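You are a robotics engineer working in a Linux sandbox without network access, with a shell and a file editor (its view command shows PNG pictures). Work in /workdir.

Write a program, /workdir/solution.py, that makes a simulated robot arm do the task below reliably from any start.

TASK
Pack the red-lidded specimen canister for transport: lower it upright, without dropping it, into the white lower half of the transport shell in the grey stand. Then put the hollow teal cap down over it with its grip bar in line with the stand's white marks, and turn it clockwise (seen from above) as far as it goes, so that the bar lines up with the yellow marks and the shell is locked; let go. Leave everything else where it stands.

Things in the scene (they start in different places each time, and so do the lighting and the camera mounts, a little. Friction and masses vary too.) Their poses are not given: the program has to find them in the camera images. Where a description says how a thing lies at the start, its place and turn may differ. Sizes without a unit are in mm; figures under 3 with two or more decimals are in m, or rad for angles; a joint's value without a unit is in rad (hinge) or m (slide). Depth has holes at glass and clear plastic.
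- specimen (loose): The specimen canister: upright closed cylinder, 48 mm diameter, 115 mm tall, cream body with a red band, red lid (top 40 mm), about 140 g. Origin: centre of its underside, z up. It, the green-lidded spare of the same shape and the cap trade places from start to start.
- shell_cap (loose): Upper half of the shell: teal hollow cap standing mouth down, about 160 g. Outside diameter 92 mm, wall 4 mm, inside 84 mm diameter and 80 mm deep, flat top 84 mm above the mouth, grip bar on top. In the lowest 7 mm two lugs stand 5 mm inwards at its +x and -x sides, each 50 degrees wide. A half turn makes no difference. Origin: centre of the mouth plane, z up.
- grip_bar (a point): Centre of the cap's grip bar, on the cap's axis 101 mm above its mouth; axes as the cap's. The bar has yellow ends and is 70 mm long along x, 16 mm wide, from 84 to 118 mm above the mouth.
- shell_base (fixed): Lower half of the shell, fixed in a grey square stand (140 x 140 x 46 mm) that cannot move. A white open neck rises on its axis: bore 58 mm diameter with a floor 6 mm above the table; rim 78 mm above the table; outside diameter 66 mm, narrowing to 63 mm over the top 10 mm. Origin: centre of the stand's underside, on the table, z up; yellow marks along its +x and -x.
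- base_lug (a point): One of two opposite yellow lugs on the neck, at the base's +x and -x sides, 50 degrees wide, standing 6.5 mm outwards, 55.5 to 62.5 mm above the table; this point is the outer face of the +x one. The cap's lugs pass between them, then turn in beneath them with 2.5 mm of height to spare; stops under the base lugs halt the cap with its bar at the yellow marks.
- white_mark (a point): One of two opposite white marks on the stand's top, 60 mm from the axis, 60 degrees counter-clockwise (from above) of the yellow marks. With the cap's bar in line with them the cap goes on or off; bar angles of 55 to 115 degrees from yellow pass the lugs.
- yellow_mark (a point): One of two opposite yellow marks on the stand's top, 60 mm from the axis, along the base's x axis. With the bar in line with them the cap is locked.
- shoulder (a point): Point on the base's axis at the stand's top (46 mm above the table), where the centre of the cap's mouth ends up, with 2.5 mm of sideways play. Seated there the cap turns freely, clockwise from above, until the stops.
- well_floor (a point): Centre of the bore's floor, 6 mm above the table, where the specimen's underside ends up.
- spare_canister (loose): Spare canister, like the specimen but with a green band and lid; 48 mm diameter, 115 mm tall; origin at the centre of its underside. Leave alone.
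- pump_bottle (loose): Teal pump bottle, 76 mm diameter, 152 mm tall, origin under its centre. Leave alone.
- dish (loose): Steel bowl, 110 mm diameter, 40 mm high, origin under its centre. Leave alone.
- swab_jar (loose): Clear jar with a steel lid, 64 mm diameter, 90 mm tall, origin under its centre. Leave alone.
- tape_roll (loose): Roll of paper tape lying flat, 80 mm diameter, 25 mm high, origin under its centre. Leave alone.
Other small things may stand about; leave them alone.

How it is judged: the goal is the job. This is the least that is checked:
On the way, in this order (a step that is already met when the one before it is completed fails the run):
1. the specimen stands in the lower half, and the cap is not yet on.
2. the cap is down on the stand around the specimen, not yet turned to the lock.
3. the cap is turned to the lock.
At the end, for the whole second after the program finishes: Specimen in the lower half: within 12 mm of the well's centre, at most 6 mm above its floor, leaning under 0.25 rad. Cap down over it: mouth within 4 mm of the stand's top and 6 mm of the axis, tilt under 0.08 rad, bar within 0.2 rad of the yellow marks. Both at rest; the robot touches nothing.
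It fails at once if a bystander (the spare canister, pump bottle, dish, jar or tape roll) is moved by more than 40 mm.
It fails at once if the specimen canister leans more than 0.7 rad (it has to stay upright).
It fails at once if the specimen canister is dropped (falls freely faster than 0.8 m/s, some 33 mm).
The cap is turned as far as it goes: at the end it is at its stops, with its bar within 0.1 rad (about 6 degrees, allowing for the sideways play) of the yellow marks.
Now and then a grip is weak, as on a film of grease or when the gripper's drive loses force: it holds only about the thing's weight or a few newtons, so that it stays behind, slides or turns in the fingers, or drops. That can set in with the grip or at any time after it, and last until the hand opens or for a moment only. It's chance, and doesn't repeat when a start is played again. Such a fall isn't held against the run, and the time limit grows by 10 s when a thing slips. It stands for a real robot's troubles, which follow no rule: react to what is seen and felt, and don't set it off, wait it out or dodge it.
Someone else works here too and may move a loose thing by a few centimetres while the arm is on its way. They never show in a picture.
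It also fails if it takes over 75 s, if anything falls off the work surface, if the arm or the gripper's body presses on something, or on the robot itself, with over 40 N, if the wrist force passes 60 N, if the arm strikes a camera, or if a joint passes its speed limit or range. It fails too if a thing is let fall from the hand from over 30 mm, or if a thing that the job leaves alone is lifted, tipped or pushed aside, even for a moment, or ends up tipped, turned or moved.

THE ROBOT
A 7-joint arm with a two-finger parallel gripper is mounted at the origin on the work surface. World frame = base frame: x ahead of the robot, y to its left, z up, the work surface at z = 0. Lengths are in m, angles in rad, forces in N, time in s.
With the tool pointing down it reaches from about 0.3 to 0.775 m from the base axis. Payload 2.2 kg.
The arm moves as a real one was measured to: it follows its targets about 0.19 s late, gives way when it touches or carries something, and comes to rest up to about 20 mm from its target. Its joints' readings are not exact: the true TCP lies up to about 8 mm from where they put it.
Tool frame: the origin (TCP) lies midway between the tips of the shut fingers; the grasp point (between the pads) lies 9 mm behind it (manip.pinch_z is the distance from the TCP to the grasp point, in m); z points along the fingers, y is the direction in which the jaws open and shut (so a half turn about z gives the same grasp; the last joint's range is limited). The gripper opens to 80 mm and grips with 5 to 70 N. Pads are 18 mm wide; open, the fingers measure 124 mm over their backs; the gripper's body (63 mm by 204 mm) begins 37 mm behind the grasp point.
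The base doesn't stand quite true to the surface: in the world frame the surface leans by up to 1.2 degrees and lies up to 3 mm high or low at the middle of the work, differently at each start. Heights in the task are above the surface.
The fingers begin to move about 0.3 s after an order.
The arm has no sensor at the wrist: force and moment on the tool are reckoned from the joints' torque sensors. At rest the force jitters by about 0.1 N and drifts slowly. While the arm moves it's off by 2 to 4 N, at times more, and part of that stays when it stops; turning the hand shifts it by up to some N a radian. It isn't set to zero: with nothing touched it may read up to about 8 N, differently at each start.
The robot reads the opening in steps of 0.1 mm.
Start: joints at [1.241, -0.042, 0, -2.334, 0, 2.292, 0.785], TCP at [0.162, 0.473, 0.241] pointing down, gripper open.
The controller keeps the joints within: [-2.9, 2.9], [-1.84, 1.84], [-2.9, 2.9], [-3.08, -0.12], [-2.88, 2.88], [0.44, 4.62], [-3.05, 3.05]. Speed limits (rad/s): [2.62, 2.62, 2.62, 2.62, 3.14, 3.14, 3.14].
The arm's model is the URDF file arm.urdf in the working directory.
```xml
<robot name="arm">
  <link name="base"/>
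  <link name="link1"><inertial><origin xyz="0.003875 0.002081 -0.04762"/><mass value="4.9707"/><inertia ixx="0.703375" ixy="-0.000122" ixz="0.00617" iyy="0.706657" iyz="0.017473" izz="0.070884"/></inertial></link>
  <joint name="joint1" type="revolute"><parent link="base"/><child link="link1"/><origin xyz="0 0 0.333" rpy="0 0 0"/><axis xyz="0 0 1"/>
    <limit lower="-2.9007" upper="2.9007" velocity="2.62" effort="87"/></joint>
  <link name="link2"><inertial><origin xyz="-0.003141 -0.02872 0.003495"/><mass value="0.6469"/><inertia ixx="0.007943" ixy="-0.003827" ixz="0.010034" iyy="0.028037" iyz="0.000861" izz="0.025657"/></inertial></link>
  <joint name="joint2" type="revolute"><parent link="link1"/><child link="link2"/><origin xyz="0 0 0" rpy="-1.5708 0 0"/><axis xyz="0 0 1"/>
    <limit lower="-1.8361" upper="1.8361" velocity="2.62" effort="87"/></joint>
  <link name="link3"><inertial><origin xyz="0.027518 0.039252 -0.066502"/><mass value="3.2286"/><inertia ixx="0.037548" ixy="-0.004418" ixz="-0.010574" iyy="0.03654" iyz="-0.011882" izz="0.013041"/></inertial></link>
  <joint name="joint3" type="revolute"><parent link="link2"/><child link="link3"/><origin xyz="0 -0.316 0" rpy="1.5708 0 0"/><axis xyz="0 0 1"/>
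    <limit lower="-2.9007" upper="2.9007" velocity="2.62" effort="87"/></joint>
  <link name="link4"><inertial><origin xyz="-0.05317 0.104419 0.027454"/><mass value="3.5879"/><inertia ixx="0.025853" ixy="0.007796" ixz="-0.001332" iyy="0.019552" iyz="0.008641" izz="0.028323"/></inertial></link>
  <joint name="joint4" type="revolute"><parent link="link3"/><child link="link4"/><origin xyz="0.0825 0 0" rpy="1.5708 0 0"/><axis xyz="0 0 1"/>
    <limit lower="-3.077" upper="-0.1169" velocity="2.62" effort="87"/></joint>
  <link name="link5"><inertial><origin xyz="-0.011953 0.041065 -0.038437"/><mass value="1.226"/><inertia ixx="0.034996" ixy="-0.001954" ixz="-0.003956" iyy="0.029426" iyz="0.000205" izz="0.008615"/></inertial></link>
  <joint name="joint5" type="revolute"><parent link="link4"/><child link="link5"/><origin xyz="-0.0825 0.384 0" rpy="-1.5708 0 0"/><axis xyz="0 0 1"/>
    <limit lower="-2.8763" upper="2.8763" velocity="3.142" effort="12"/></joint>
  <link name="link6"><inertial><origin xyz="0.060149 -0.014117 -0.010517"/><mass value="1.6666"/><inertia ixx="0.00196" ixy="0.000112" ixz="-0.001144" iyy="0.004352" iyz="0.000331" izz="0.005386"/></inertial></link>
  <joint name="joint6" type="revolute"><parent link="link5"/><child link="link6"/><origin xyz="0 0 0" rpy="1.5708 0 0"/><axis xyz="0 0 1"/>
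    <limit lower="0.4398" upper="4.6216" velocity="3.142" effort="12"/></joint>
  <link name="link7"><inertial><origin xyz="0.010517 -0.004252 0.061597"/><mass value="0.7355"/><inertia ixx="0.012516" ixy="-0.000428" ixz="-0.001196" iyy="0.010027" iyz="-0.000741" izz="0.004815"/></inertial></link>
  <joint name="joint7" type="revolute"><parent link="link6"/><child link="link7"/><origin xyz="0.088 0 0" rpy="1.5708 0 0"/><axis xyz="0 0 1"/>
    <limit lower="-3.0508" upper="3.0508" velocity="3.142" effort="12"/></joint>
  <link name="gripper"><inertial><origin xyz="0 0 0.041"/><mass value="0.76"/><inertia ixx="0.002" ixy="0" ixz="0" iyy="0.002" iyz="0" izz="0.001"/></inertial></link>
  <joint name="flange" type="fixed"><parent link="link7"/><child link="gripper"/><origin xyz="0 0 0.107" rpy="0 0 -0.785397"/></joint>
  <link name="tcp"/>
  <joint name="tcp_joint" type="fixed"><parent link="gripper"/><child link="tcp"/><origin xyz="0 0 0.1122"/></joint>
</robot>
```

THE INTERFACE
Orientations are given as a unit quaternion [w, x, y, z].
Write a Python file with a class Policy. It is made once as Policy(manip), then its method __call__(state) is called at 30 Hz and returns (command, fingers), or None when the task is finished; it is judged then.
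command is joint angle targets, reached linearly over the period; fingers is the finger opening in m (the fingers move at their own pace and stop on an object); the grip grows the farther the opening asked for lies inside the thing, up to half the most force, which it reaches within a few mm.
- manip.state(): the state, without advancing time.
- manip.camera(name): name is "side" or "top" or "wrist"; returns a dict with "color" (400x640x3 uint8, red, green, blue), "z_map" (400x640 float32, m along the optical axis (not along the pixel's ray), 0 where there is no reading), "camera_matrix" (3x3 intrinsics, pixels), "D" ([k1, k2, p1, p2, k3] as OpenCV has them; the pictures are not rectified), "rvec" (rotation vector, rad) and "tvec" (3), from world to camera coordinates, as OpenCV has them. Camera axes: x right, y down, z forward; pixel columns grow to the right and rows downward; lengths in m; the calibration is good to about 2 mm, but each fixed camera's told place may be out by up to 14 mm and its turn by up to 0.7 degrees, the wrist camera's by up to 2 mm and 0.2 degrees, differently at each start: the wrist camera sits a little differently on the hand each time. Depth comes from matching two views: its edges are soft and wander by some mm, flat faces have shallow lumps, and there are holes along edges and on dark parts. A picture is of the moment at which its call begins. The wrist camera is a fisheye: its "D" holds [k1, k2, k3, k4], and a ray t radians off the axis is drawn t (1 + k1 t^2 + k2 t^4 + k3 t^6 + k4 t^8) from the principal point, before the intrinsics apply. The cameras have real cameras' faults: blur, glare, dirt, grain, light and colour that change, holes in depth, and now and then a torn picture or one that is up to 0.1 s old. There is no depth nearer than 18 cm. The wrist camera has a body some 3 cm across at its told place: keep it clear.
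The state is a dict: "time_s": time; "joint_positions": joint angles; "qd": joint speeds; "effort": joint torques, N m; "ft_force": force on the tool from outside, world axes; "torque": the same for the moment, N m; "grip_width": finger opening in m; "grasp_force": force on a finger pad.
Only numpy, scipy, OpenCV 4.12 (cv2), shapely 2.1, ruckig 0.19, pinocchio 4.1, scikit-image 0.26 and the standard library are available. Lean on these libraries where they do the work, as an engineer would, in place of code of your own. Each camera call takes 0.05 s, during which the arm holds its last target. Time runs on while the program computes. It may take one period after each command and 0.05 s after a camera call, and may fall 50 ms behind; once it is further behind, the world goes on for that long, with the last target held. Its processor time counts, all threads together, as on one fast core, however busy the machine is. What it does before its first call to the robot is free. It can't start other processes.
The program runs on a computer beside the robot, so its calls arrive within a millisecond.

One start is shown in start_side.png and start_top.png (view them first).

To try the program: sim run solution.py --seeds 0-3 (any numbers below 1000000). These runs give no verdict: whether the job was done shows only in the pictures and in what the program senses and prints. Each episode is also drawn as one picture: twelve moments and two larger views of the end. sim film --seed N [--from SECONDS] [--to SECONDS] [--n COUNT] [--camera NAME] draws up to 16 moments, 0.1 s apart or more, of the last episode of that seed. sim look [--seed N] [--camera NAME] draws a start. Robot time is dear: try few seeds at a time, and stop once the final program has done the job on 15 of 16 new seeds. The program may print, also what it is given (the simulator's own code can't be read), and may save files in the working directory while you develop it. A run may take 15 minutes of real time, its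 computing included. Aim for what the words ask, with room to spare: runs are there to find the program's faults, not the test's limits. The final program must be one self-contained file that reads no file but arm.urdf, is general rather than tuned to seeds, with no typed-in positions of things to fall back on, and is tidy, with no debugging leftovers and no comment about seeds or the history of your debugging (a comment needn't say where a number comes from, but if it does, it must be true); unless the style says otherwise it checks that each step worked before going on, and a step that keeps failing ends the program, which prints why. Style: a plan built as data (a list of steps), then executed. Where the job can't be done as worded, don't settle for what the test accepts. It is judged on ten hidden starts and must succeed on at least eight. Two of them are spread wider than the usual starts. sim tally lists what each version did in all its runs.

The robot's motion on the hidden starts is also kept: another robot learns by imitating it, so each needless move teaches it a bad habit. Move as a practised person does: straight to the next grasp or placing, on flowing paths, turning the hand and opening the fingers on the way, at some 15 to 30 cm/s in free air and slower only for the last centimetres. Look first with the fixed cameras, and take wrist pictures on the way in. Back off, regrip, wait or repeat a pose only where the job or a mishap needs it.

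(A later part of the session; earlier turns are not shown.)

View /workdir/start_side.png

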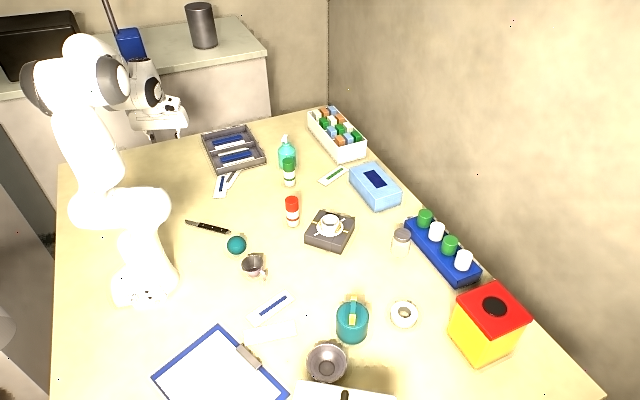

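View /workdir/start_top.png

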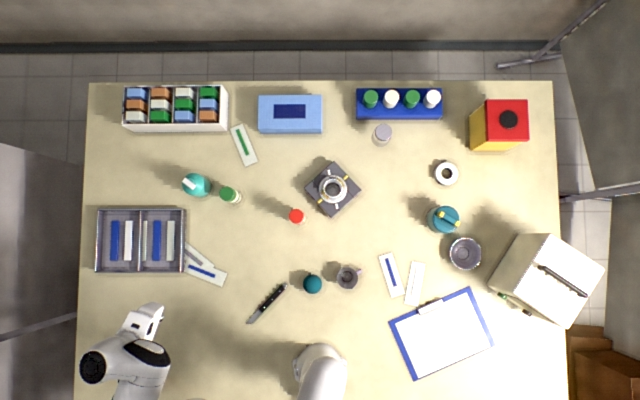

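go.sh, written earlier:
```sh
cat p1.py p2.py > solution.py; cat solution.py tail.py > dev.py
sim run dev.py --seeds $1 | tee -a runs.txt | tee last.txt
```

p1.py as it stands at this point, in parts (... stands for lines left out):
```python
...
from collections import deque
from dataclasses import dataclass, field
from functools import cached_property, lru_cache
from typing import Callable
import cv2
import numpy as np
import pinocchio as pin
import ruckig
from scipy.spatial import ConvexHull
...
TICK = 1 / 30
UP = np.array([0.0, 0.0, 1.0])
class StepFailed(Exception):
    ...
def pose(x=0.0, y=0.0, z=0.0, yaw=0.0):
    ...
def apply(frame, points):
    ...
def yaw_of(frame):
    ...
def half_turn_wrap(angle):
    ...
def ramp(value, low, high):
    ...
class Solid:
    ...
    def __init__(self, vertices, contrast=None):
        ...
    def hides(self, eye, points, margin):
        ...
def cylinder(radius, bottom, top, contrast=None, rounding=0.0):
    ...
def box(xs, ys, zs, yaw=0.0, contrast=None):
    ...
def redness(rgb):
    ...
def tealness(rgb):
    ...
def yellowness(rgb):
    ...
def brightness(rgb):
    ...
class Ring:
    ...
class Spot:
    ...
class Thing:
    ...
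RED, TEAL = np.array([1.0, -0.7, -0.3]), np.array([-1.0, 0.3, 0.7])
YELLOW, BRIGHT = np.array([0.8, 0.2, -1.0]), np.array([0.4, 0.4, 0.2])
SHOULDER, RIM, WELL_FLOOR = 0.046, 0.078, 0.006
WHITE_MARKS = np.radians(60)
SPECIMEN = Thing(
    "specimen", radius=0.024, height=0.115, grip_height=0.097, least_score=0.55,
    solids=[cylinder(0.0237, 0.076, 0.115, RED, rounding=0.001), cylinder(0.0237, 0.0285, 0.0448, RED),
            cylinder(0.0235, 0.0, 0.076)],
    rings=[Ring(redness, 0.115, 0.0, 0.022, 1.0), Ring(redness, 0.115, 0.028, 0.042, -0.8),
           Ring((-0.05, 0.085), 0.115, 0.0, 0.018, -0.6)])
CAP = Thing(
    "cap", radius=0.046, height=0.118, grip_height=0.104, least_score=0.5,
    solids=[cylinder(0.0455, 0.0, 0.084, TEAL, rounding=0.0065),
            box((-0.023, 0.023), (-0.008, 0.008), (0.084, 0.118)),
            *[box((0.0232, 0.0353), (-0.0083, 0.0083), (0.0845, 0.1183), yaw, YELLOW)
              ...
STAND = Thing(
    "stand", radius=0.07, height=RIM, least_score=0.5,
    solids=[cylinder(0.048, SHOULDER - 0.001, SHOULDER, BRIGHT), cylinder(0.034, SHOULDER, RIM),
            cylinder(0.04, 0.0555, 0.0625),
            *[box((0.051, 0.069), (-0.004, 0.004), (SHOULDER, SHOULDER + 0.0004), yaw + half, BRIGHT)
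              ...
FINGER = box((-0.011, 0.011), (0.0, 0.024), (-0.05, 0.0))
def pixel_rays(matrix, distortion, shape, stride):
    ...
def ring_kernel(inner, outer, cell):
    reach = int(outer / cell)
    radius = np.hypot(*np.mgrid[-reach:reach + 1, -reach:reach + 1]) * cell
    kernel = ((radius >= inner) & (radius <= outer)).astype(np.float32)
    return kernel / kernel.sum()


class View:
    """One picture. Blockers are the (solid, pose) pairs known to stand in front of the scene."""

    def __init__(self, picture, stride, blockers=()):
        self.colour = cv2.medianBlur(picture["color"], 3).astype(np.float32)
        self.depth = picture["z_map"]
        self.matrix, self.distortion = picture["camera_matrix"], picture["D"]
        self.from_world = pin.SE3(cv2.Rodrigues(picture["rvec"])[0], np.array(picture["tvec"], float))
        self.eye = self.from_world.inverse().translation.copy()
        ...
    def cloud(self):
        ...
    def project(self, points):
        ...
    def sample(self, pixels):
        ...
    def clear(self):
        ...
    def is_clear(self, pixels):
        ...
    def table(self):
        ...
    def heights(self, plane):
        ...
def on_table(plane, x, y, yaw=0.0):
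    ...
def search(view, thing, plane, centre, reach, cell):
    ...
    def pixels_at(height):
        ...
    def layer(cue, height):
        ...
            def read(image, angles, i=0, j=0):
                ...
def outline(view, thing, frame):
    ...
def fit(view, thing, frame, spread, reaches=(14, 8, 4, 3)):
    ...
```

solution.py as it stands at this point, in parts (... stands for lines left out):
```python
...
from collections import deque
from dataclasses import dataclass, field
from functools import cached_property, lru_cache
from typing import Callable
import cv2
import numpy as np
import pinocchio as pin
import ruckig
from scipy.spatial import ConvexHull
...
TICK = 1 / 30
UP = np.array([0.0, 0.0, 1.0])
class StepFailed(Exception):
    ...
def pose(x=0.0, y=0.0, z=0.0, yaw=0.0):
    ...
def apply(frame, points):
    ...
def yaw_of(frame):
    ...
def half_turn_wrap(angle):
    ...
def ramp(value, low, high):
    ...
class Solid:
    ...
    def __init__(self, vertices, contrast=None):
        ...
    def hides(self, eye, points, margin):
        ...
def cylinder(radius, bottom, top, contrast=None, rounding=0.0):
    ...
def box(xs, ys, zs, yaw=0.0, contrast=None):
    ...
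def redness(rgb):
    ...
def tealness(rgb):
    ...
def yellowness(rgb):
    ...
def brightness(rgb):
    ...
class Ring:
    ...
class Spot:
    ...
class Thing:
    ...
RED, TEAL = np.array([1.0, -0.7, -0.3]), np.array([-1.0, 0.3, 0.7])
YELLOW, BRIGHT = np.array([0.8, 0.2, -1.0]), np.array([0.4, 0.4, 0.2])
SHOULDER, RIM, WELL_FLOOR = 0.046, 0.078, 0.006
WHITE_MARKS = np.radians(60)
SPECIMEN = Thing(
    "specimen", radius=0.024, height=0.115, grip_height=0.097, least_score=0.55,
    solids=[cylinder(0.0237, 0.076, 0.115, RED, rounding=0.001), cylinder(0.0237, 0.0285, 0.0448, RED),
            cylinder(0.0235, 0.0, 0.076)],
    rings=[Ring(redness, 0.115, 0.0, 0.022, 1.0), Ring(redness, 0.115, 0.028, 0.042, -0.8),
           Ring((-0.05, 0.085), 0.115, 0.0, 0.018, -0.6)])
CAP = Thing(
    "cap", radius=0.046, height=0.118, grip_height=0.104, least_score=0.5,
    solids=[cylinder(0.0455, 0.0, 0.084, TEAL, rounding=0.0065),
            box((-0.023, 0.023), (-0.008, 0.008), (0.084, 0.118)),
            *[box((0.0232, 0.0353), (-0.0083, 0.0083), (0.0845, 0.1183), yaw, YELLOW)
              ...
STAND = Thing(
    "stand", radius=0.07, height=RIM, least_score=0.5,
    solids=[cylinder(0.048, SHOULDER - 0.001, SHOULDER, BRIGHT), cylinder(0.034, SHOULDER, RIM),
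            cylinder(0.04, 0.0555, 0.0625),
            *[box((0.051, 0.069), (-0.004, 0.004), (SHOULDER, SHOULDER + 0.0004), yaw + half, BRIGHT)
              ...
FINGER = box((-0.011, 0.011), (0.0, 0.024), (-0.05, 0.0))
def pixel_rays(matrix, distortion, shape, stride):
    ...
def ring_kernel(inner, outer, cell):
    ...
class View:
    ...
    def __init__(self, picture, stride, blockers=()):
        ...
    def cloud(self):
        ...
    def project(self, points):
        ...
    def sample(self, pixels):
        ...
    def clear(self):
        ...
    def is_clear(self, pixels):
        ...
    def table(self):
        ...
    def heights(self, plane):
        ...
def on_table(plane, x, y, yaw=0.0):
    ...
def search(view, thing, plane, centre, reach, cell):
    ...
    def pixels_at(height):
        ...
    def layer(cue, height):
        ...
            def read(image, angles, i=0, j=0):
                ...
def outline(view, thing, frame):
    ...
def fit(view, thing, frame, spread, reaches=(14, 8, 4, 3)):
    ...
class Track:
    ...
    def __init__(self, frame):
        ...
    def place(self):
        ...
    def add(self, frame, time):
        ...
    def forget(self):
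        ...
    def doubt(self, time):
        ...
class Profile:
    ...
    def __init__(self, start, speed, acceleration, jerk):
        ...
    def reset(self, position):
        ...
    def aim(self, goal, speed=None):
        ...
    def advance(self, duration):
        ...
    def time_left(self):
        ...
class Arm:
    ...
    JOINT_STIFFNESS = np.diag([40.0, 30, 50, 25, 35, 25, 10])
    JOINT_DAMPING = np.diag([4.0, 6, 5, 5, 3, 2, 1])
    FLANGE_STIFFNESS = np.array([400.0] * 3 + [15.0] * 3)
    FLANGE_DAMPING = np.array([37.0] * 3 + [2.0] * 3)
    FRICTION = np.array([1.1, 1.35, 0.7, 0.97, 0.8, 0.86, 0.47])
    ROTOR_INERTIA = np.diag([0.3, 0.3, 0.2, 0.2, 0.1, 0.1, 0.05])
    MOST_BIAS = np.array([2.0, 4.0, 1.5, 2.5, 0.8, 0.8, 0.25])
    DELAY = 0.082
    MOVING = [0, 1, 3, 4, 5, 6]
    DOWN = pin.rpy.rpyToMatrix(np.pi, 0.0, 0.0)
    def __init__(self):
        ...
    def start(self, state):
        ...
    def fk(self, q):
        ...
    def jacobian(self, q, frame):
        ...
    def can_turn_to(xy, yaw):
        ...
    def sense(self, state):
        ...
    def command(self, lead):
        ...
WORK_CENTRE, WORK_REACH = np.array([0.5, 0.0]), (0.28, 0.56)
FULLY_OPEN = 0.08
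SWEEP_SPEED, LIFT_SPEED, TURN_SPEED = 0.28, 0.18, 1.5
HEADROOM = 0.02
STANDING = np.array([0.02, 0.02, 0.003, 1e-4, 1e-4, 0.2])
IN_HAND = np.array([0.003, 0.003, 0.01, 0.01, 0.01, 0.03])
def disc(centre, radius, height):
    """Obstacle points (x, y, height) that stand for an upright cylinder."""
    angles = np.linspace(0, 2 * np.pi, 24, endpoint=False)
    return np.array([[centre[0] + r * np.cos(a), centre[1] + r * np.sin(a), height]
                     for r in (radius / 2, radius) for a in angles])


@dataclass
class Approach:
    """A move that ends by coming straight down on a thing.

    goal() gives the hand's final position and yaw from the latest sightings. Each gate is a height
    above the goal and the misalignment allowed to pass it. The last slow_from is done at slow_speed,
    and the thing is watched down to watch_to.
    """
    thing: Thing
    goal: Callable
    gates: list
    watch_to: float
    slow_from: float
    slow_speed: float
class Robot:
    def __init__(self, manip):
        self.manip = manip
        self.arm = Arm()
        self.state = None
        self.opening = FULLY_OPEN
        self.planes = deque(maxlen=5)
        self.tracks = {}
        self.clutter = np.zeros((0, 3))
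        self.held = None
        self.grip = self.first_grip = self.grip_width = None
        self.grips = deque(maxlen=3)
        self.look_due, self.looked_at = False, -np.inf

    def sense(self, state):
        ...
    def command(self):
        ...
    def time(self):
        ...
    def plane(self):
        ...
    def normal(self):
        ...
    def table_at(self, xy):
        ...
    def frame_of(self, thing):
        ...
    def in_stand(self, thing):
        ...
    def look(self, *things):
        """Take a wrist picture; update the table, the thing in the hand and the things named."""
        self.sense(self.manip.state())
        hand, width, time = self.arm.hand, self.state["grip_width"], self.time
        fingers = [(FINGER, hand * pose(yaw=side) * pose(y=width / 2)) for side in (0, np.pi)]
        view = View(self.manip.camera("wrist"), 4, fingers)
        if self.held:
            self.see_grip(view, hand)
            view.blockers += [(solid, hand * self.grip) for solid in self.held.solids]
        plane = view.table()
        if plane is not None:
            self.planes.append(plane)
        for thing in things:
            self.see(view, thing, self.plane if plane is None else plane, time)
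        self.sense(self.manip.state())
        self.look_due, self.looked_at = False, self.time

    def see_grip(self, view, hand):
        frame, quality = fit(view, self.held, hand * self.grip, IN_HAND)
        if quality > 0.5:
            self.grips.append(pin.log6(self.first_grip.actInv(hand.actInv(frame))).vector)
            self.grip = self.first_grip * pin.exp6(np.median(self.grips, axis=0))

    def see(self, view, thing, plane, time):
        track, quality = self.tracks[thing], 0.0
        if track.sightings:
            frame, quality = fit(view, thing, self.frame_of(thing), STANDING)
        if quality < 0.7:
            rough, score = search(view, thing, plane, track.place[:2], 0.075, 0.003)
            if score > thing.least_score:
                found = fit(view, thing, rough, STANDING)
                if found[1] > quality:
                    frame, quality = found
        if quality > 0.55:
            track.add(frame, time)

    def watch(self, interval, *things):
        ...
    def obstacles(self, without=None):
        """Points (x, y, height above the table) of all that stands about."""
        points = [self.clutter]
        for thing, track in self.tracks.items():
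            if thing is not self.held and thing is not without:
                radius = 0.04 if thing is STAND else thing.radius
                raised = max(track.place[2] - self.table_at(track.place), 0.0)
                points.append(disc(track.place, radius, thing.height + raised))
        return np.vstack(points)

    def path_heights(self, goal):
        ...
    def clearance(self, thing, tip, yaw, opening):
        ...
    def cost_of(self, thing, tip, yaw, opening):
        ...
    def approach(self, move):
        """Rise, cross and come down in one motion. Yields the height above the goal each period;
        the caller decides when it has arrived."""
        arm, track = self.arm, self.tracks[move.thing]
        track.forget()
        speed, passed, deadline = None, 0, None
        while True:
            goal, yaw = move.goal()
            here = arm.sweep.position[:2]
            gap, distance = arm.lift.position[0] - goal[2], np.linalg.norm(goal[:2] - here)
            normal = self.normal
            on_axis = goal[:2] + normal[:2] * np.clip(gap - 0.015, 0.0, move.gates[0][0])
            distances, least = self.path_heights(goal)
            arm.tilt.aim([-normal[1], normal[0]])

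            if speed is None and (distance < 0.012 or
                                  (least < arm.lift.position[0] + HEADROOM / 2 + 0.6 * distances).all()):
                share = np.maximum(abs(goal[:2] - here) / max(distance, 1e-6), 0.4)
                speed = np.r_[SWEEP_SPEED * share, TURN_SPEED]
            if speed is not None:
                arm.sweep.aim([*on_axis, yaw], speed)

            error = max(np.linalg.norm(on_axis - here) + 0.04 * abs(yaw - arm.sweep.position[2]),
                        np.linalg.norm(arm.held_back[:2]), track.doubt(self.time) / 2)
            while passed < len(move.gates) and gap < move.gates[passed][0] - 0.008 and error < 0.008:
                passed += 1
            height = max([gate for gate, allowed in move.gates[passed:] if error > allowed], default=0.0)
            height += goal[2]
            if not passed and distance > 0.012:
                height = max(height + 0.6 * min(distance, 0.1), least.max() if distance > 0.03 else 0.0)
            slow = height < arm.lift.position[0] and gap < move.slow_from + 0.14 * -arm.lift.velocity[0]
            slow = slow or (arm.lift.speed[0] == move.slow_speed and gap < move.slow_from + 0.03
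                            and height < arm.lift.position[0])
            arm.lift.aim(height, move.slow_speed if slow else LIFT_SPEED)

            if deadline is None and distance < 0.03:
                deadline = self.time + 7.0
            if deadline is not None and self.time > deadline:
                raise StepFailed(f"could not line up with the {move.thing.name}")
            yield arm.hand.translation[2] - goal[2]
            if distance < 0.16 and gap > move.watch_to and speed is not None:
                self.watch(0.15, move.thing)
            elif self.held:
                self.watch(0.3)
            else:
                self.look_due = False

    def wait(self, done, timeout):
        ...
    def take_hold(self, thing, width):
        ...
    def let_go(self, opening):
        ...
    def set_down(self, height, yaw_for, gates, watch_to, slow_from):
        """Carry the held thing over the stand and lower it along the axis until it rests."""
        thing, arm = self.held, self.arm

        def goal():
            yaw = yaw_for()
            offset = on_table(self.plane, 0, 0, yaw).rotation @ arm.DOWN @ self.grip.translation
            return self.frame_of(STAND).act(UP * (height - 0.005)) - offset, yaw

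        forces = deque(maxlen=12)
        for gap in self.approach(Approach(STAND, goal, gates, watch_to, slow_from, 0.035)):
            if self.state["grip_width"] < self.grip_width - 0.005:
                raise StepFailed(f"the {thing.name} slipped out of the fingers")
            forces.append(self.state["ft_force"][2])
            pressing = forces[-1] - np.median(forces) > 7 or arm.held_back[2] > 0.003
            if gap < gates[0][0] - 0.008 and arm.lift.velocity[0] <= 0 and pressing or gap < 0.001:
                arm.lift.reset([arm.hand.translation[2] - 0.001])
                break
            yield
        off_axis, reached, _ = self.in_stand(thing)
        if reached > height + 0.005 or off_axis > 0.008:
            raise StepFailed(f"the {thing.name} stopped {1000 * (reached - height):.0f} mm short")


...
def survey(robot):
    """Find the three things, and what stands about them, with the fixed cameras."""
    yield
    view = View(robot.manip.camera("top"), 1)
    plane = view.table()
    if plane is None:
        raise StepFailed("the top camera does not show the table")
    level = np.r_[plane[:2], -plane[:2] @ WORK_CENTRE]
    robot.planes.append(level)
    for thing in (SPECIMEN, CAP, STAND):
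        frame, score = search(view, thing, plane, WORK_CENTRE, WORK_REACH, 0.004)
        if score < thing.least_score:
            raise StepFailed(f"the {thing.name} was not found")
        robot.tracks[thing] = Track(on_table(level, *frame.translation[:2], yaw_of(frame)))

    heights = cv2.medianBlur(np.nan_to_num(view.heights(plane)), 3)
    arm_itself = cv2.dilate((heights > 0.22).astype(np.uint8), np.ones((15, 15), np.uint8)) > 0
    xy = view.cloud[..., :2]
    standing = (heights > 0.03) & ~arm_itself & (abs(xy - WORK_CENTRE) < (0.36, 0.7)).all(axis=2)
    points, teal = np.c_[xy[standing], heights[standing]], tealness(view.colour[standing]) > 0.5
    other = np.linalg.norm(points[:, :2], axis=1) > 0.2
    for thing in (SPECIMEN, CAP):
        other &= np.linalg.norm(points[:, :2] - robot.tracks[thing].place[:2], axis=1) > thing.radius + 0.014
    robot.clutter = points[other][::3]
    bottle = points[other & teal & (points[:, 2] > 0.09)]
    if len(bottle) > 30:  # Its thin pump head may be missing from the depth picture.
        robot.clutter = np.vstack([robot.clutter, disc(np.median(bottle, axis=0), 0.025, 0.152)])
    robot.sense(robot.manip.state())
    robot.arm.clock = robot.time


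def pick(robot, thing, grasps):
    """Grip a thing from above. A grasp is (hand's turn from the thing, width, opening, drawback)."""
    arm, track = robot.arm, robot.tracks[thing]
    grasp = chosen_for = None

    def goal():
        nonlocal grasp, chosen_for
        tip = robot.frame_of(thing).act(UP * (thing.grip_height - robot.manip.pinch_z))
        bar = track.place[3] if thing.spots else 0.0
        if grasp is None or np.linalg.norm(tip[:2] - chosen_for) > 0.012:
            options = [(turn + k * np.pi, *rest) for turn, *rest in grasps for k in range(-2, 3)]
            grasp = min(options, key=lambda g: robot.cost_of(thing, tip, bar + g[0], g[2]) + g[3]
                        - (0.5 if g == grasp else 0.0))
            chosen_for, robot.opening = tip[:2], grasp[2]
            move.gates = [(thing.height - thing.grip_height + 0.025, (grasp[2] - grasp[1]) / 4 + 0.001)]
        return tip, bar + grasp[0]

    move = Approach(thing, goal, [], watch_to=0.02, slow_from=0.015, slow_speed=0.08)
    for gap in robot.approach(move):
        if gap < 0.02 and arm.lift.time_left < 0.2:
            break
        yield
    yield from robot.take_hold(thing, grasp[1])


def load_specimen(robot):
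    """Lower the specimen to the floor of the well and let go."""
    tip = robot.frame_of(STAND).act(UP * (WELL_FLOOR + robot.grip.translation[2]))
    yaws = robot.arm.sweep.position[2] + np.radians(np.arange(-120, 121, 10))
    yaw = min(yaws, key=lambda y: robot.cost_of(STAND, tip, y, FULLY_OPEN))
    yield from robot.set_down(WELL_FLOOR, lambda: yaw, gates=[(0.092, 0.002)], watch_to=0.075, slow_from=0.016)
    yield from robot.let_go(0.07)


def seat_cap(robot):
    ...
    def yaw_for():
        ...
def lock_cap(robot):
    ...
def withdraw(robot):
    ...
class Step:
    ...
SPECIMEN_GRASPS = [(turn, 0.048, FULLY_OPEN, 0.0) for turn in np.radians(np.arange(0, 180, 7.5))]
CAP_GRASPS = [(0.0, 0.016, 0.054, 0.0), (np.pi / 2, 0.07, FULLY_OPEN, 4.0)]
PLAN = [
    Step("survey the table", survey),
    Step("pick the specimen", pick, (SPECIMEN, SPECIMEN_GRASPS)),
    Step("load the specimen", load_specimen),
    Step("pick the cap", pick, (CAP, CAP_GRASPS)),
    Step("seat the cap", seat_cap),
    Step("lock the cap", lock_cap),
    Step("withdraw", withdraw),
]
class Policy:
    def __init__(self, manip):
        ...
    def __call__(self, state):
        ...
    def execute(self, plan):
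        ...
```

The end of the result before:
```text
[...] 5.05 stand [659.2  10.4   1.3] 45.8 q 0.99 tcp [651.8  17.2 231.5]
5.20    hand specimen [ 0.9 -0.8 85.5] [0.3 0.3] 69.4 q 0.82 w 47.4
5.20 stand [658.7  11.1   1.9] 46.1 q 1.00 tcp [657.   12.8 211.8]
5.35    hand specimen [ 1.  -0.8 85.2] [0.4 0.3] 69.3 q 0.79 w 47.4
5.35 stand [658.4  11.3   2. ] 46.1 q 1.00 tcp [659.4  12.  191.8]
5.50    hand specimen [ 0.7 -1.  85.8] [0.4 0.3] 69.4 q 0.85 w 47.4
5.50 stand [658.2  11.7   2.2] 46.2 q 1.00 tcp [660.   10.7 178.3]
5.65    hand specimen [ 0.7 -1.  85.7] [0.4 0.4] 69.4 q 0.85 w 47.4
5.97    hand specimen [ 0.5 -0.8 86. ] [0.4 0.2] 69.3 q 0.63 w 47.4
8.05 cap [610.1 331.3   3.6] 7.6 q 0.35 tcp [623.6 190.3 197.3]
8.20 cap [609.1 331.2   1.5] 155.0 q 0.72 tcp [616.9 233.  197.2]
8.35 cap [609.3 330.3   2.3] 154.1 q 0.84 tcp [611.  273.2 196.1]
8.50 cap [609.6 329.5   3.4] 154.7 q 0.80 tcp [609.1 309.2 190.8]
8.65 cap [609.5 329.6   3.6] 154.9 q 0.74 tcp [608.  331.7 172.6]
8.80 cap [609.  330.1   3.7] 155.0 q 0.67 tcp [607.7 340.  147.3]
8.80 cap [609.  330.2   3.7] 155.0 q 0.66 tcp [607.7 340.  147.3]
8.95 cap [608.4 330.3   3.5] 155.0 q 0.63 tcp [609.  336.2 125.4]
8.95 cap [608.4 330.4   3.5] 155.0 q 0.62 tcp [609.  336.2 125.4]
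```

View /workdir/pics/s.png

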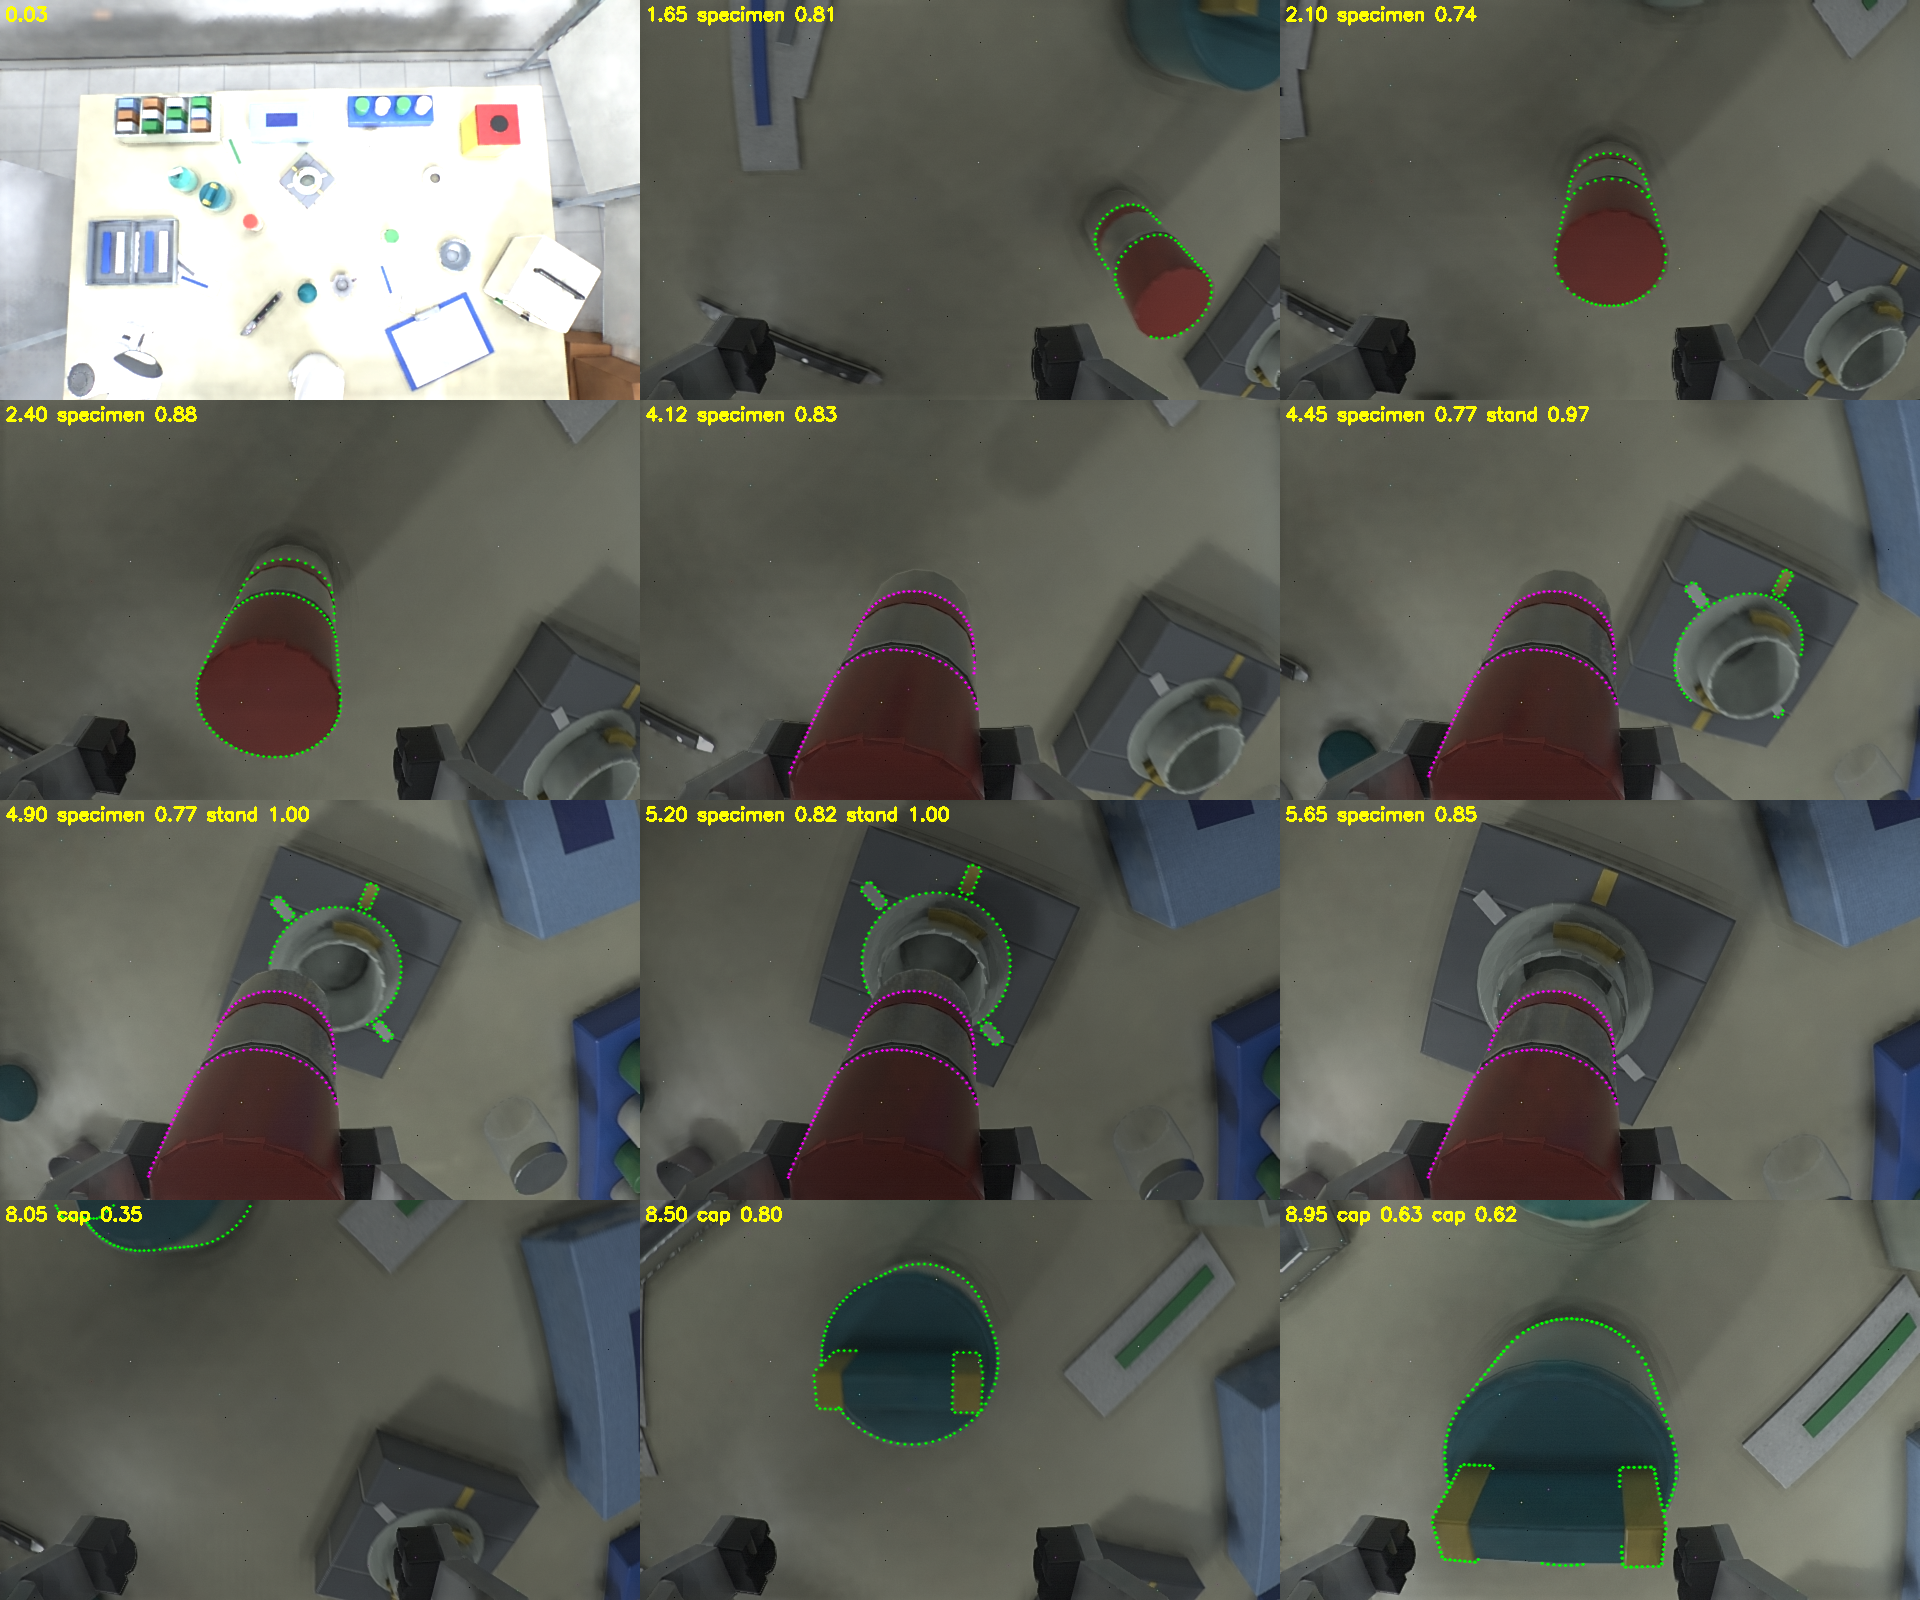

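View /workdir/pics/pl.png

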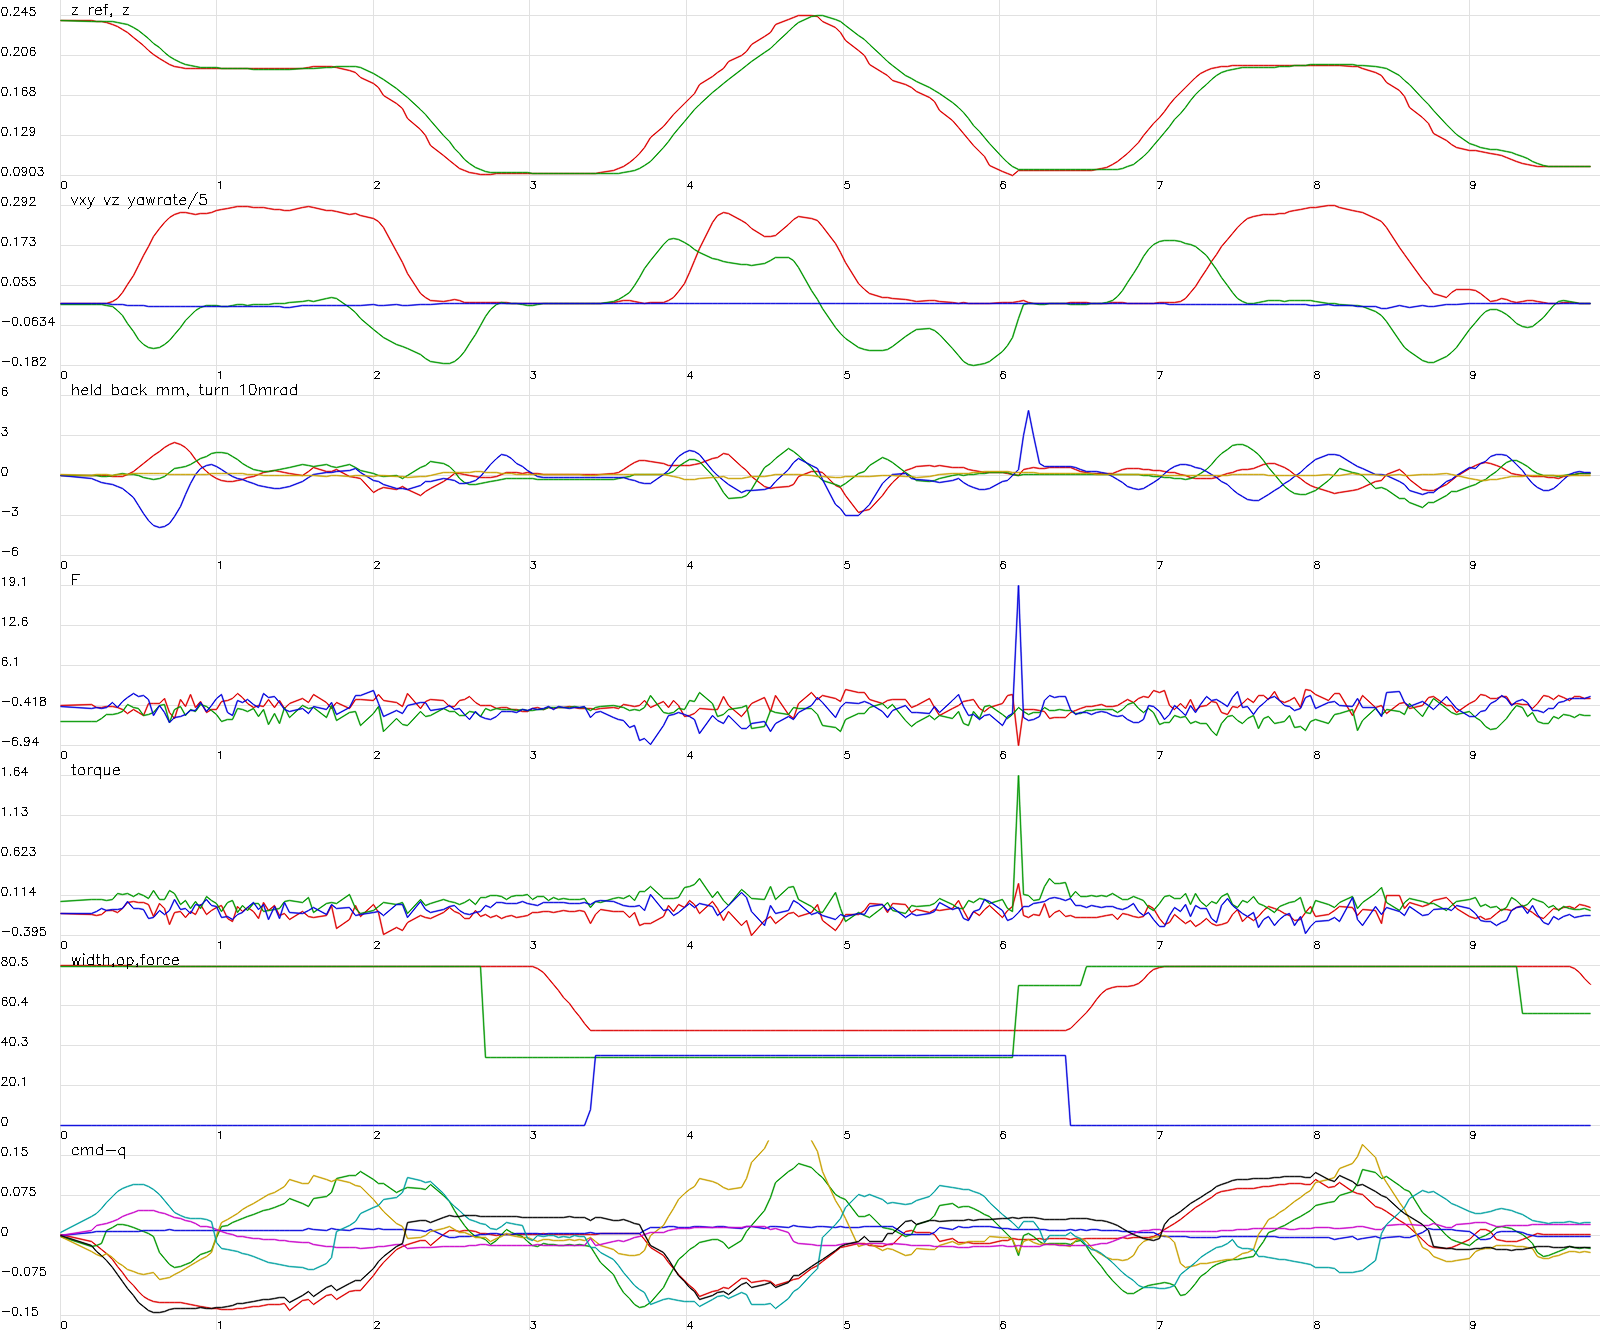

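```bash
cd /workdir; rm data/r221133429.pkl; cat > ed.py <<'E'
def ed(fn,*pairs):
    s=open(fn).read()
    for a,b in zip(pairs[::2],pairs[1::2]):
        assert s.count(a)==1,(s.count(a),a)
        s=s.replace(a,b)
    open(fn,'w').write(s)
E
python3 - <<'E'
from ed import ed
ed('p1.py','''    """One picture. Blockers are the (solid, pose) pairs known to stand in front of the scene."""

    def __init__(self, picture, stride, blockers=()):''','''    """One picture. Blockers are the (solid, pose) pairs known to stand in front of the scene."""

    def __init__(self, picture, stride, blockers=()):''')
ed('p2.py',
'''        self.sense(self.manip.state())
        hand, width, time = self.arm.hand, self.state["grip_width"], self.time
        fingers = [(FINGER, hand * pose(yaw=side) * pose(y=width / 2)) for side in (0, np.pi)]
        view = View(self.manip.camera("wrist"), 4, fingers)
''','''        view = View(self.manip.camera("wrist"), 4)
        hand = view.from_world.actInv(self.mount)  # Where the hand was when the picture was taken.
        view.blockers = [(FINGER, hand * pose(yaw=side) * pose(y=self.state["grip_width"] / 2))
                         for side in (0, np.pi)]
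''',
"self.plane if plane is None else plane, time)","self.plane if plane is None else plane)",
"def see(self, view, thing, plane, time):","def see(self, view, thing, plane):",
"            track.add(frame, time)\n","""            track.add(frame, self.time)
            if thing is STAND and self.surveyed_stand is not None and track.doubt(self.time) < 0.003:
                self.correct_survey(track.place[:2] - self.surveyed_stand)

    def correct_survey(self, shift):
        \"\"\"The stand cannot move, so its first sighting tells how far the whole survey is out.\"\"\"
        self.surveyed_stand = None
        self.clutter[:, :2] += shift
        self.tracks[CAP].guess[:2] += shift
""",
"        self.held = None\n        self.grip =","        self.mount = self.surveyed_stand = self.surveyed_specimen = None\n        self.held = None\n        self.grip =",
'''        return np.vstack(points)

    def path''','''        points = np.vstack(points)
        if self.surveyed_stand is not None and not self.held:
            # Off its surveyed place, the specimen may have been moved or the whole survey may be out.
            points = np.vstack([points, points + np.r_[self.tracks[SPECIMEN].place[:2] - self.surveyed_specimen, 0]])
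        return points

    def path''',
'''    robot.sense(robot.manip.state())
    robot.arm.clock''','''    robot.surveyed_stand = robot.tracks[STAND].place[:2].copy()
    robot.surveyed_specimen = robot.tracks[SPECIMEN].place[:2].copy()
    robot.mount = View(robot.manip.camera("wrist"), 4).from_world * robot.arm.hand
    robot.sense(robot.manip.state())
    robot.arm.clock''',
"    slow_from: float\n","    arc: float\n    slow_from: float\n",
"        speed, passed, deadline = None, 0, None\n","        speed, passed, deadline = None, 0, None\n        start_height = arm.lift.position[0]\n",
'''                height = max(height + 0.6 * min(distance, 0.1), least.max() if distance > 0.03 else 0.0)
            slow = height < arm.lift.position[0] and gap < move.slow_from + 0.14 * -arm.lift.velocity[0]
            slow = slow or (arm.lift.speed[0] == move.slow_speed and gap < move.slow_from + 0.03
                            and height < arm.lift.position[0])
''','''                height += min(0.6 * distance, max(move.arc, start_height - height))
                height = max(height, least.max() if distance > 0.03 else 0.0)
            braking = 0.05 if arm.lift.speed[0] == move.slow_speed else -0.24 * arm.lift.velocity[0]
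            slow = height < arm.lift.position[0] and gap < move.slow_from + braking
''',
"            yield arm.hand.translation[2] - goal[2]\n","            yield arm.hand.translation[2] - goal[2], passed > 0\n",
"for gap in self.approach(Approach(STAND, goal, gates, watch_to, slow_from, 0.035)):","for gap, entered in self.approach(Approach(STAND, goal, gates, watch_to, 0.02, slow_from, 0.04)):",
"if gap < gates[0][0] - 0.008 and arm.lift.velocity[0] <= 0 and pressing or gap < 0.001:","if entered and (pressing or gap < 0.001):",
"watch_to=0.02, slow_from=0.015, slow_speed=0.08)\n    for gap in robot.approach(move):\n        if gap < 0.02 and arm.lift.time_left < 0.2:",
"watch_to=0.02, arc=0.06, slow_from=0.0, slow_speed=0.1)\n    for gap, entered in robot.approach(move):\n        if gap > move.gates[0][0] - 0.005:\n            robot.opening = grasp[2]\n        if entered and arm.lift.time_left < 0.3 and arm.lift.goal[0] < arm.hand.translation[2] - gap + 0.002:",
"chosen_for, robot.opening = tip[:2], grasp[2]","chosen_for = tip[:2]",
"slow_from=0.016","slow_from=0.012",
)
E
sh go.sh 1-4
```

```text
seed 1: ran (15.79 s, 0.66 s of it while the program computed)
  peaks (forces smoothed over 0.04 s; joint_speed as a share of its limit): {'wrist_N': 7.1, 'joint_speed': 0.54}
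  printed:
      0.0 s: survey the table
      0.2 s: pick the specimen
      3.3 s: load the specimen
      7.1 s: pick the cap
     10.1 s: seat the cap
    Giving up: the cap stopped 10 mm short
    data/r221283652.pkl
seed 2: ran (21.89 s, 0.81 s of it while the program computed)
  peaks (forces smoothed over 0.04 s; joint_speed as a share of its limit): {'wrist_N': 18.98, 'joint_speed': 0.58}; upsets: ['specimen was moved 19 mm at 2.2 s']
  printed:
      0.0 s: survey the table
      0.2 s: pick the specimen
      5.1 s: load the specimen
     10.1 s: pick the cap
     13.4 s: seat the cap
     17.1 s: lock the cap
    Giving up: the cap stopped -10 degrees from the yellow marks
    data/r221294969.pkl
seed 3: ran (20.09 s, 0.74 s of it while the program computed)
  peaks (forces smoothed over 0.04 s; joint_speed as a share of its limit): {'wrist_N': 12.15, 'joint_speed': 0.5}; upsets: ['specimen was moved 25 mm at 2.9 s']
  printed:
      0.0 s: survey the table
      0.2 s: pick the specimen
      5.1 s: load the specimen
      8.5 s: pick the cap
     11.6 s: seat the cap
     15.4 s: lock the cap
    Giving up: the cap stopped -10 degrees from the yellow marks
    data/r221288762.pkl
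seed 4: ran (17.12 s, 0.64 s of it while the program computed)
  peaks (forces smoothed over 0.04 s; joint_speed as a share of its limit): {'wrist_N': 19.7, 'joint_speed': 0.35}
  printed:
      0.0 s: survey the table
      0.2 s: pick the specimen
      3.1 s: load the specimen
      6.6 s: pick the cap
      9.2 s: seat the cap
     12.6 s: lock the cap
    Giving up: the cap stopped -10 degrees from the yellow marks
    data/r221282714.pkl
seed 1 drawn, picture: /workdir/pics/film_18_1.png
seed 2 drawn, picture: /workdir/pics/film_18_2.png
seed 3 drawn, picture: /workdir/pics/film_18_3.png
seed 4 drawn, picture: /workdir/pics/film_18_4.png
4 run
```

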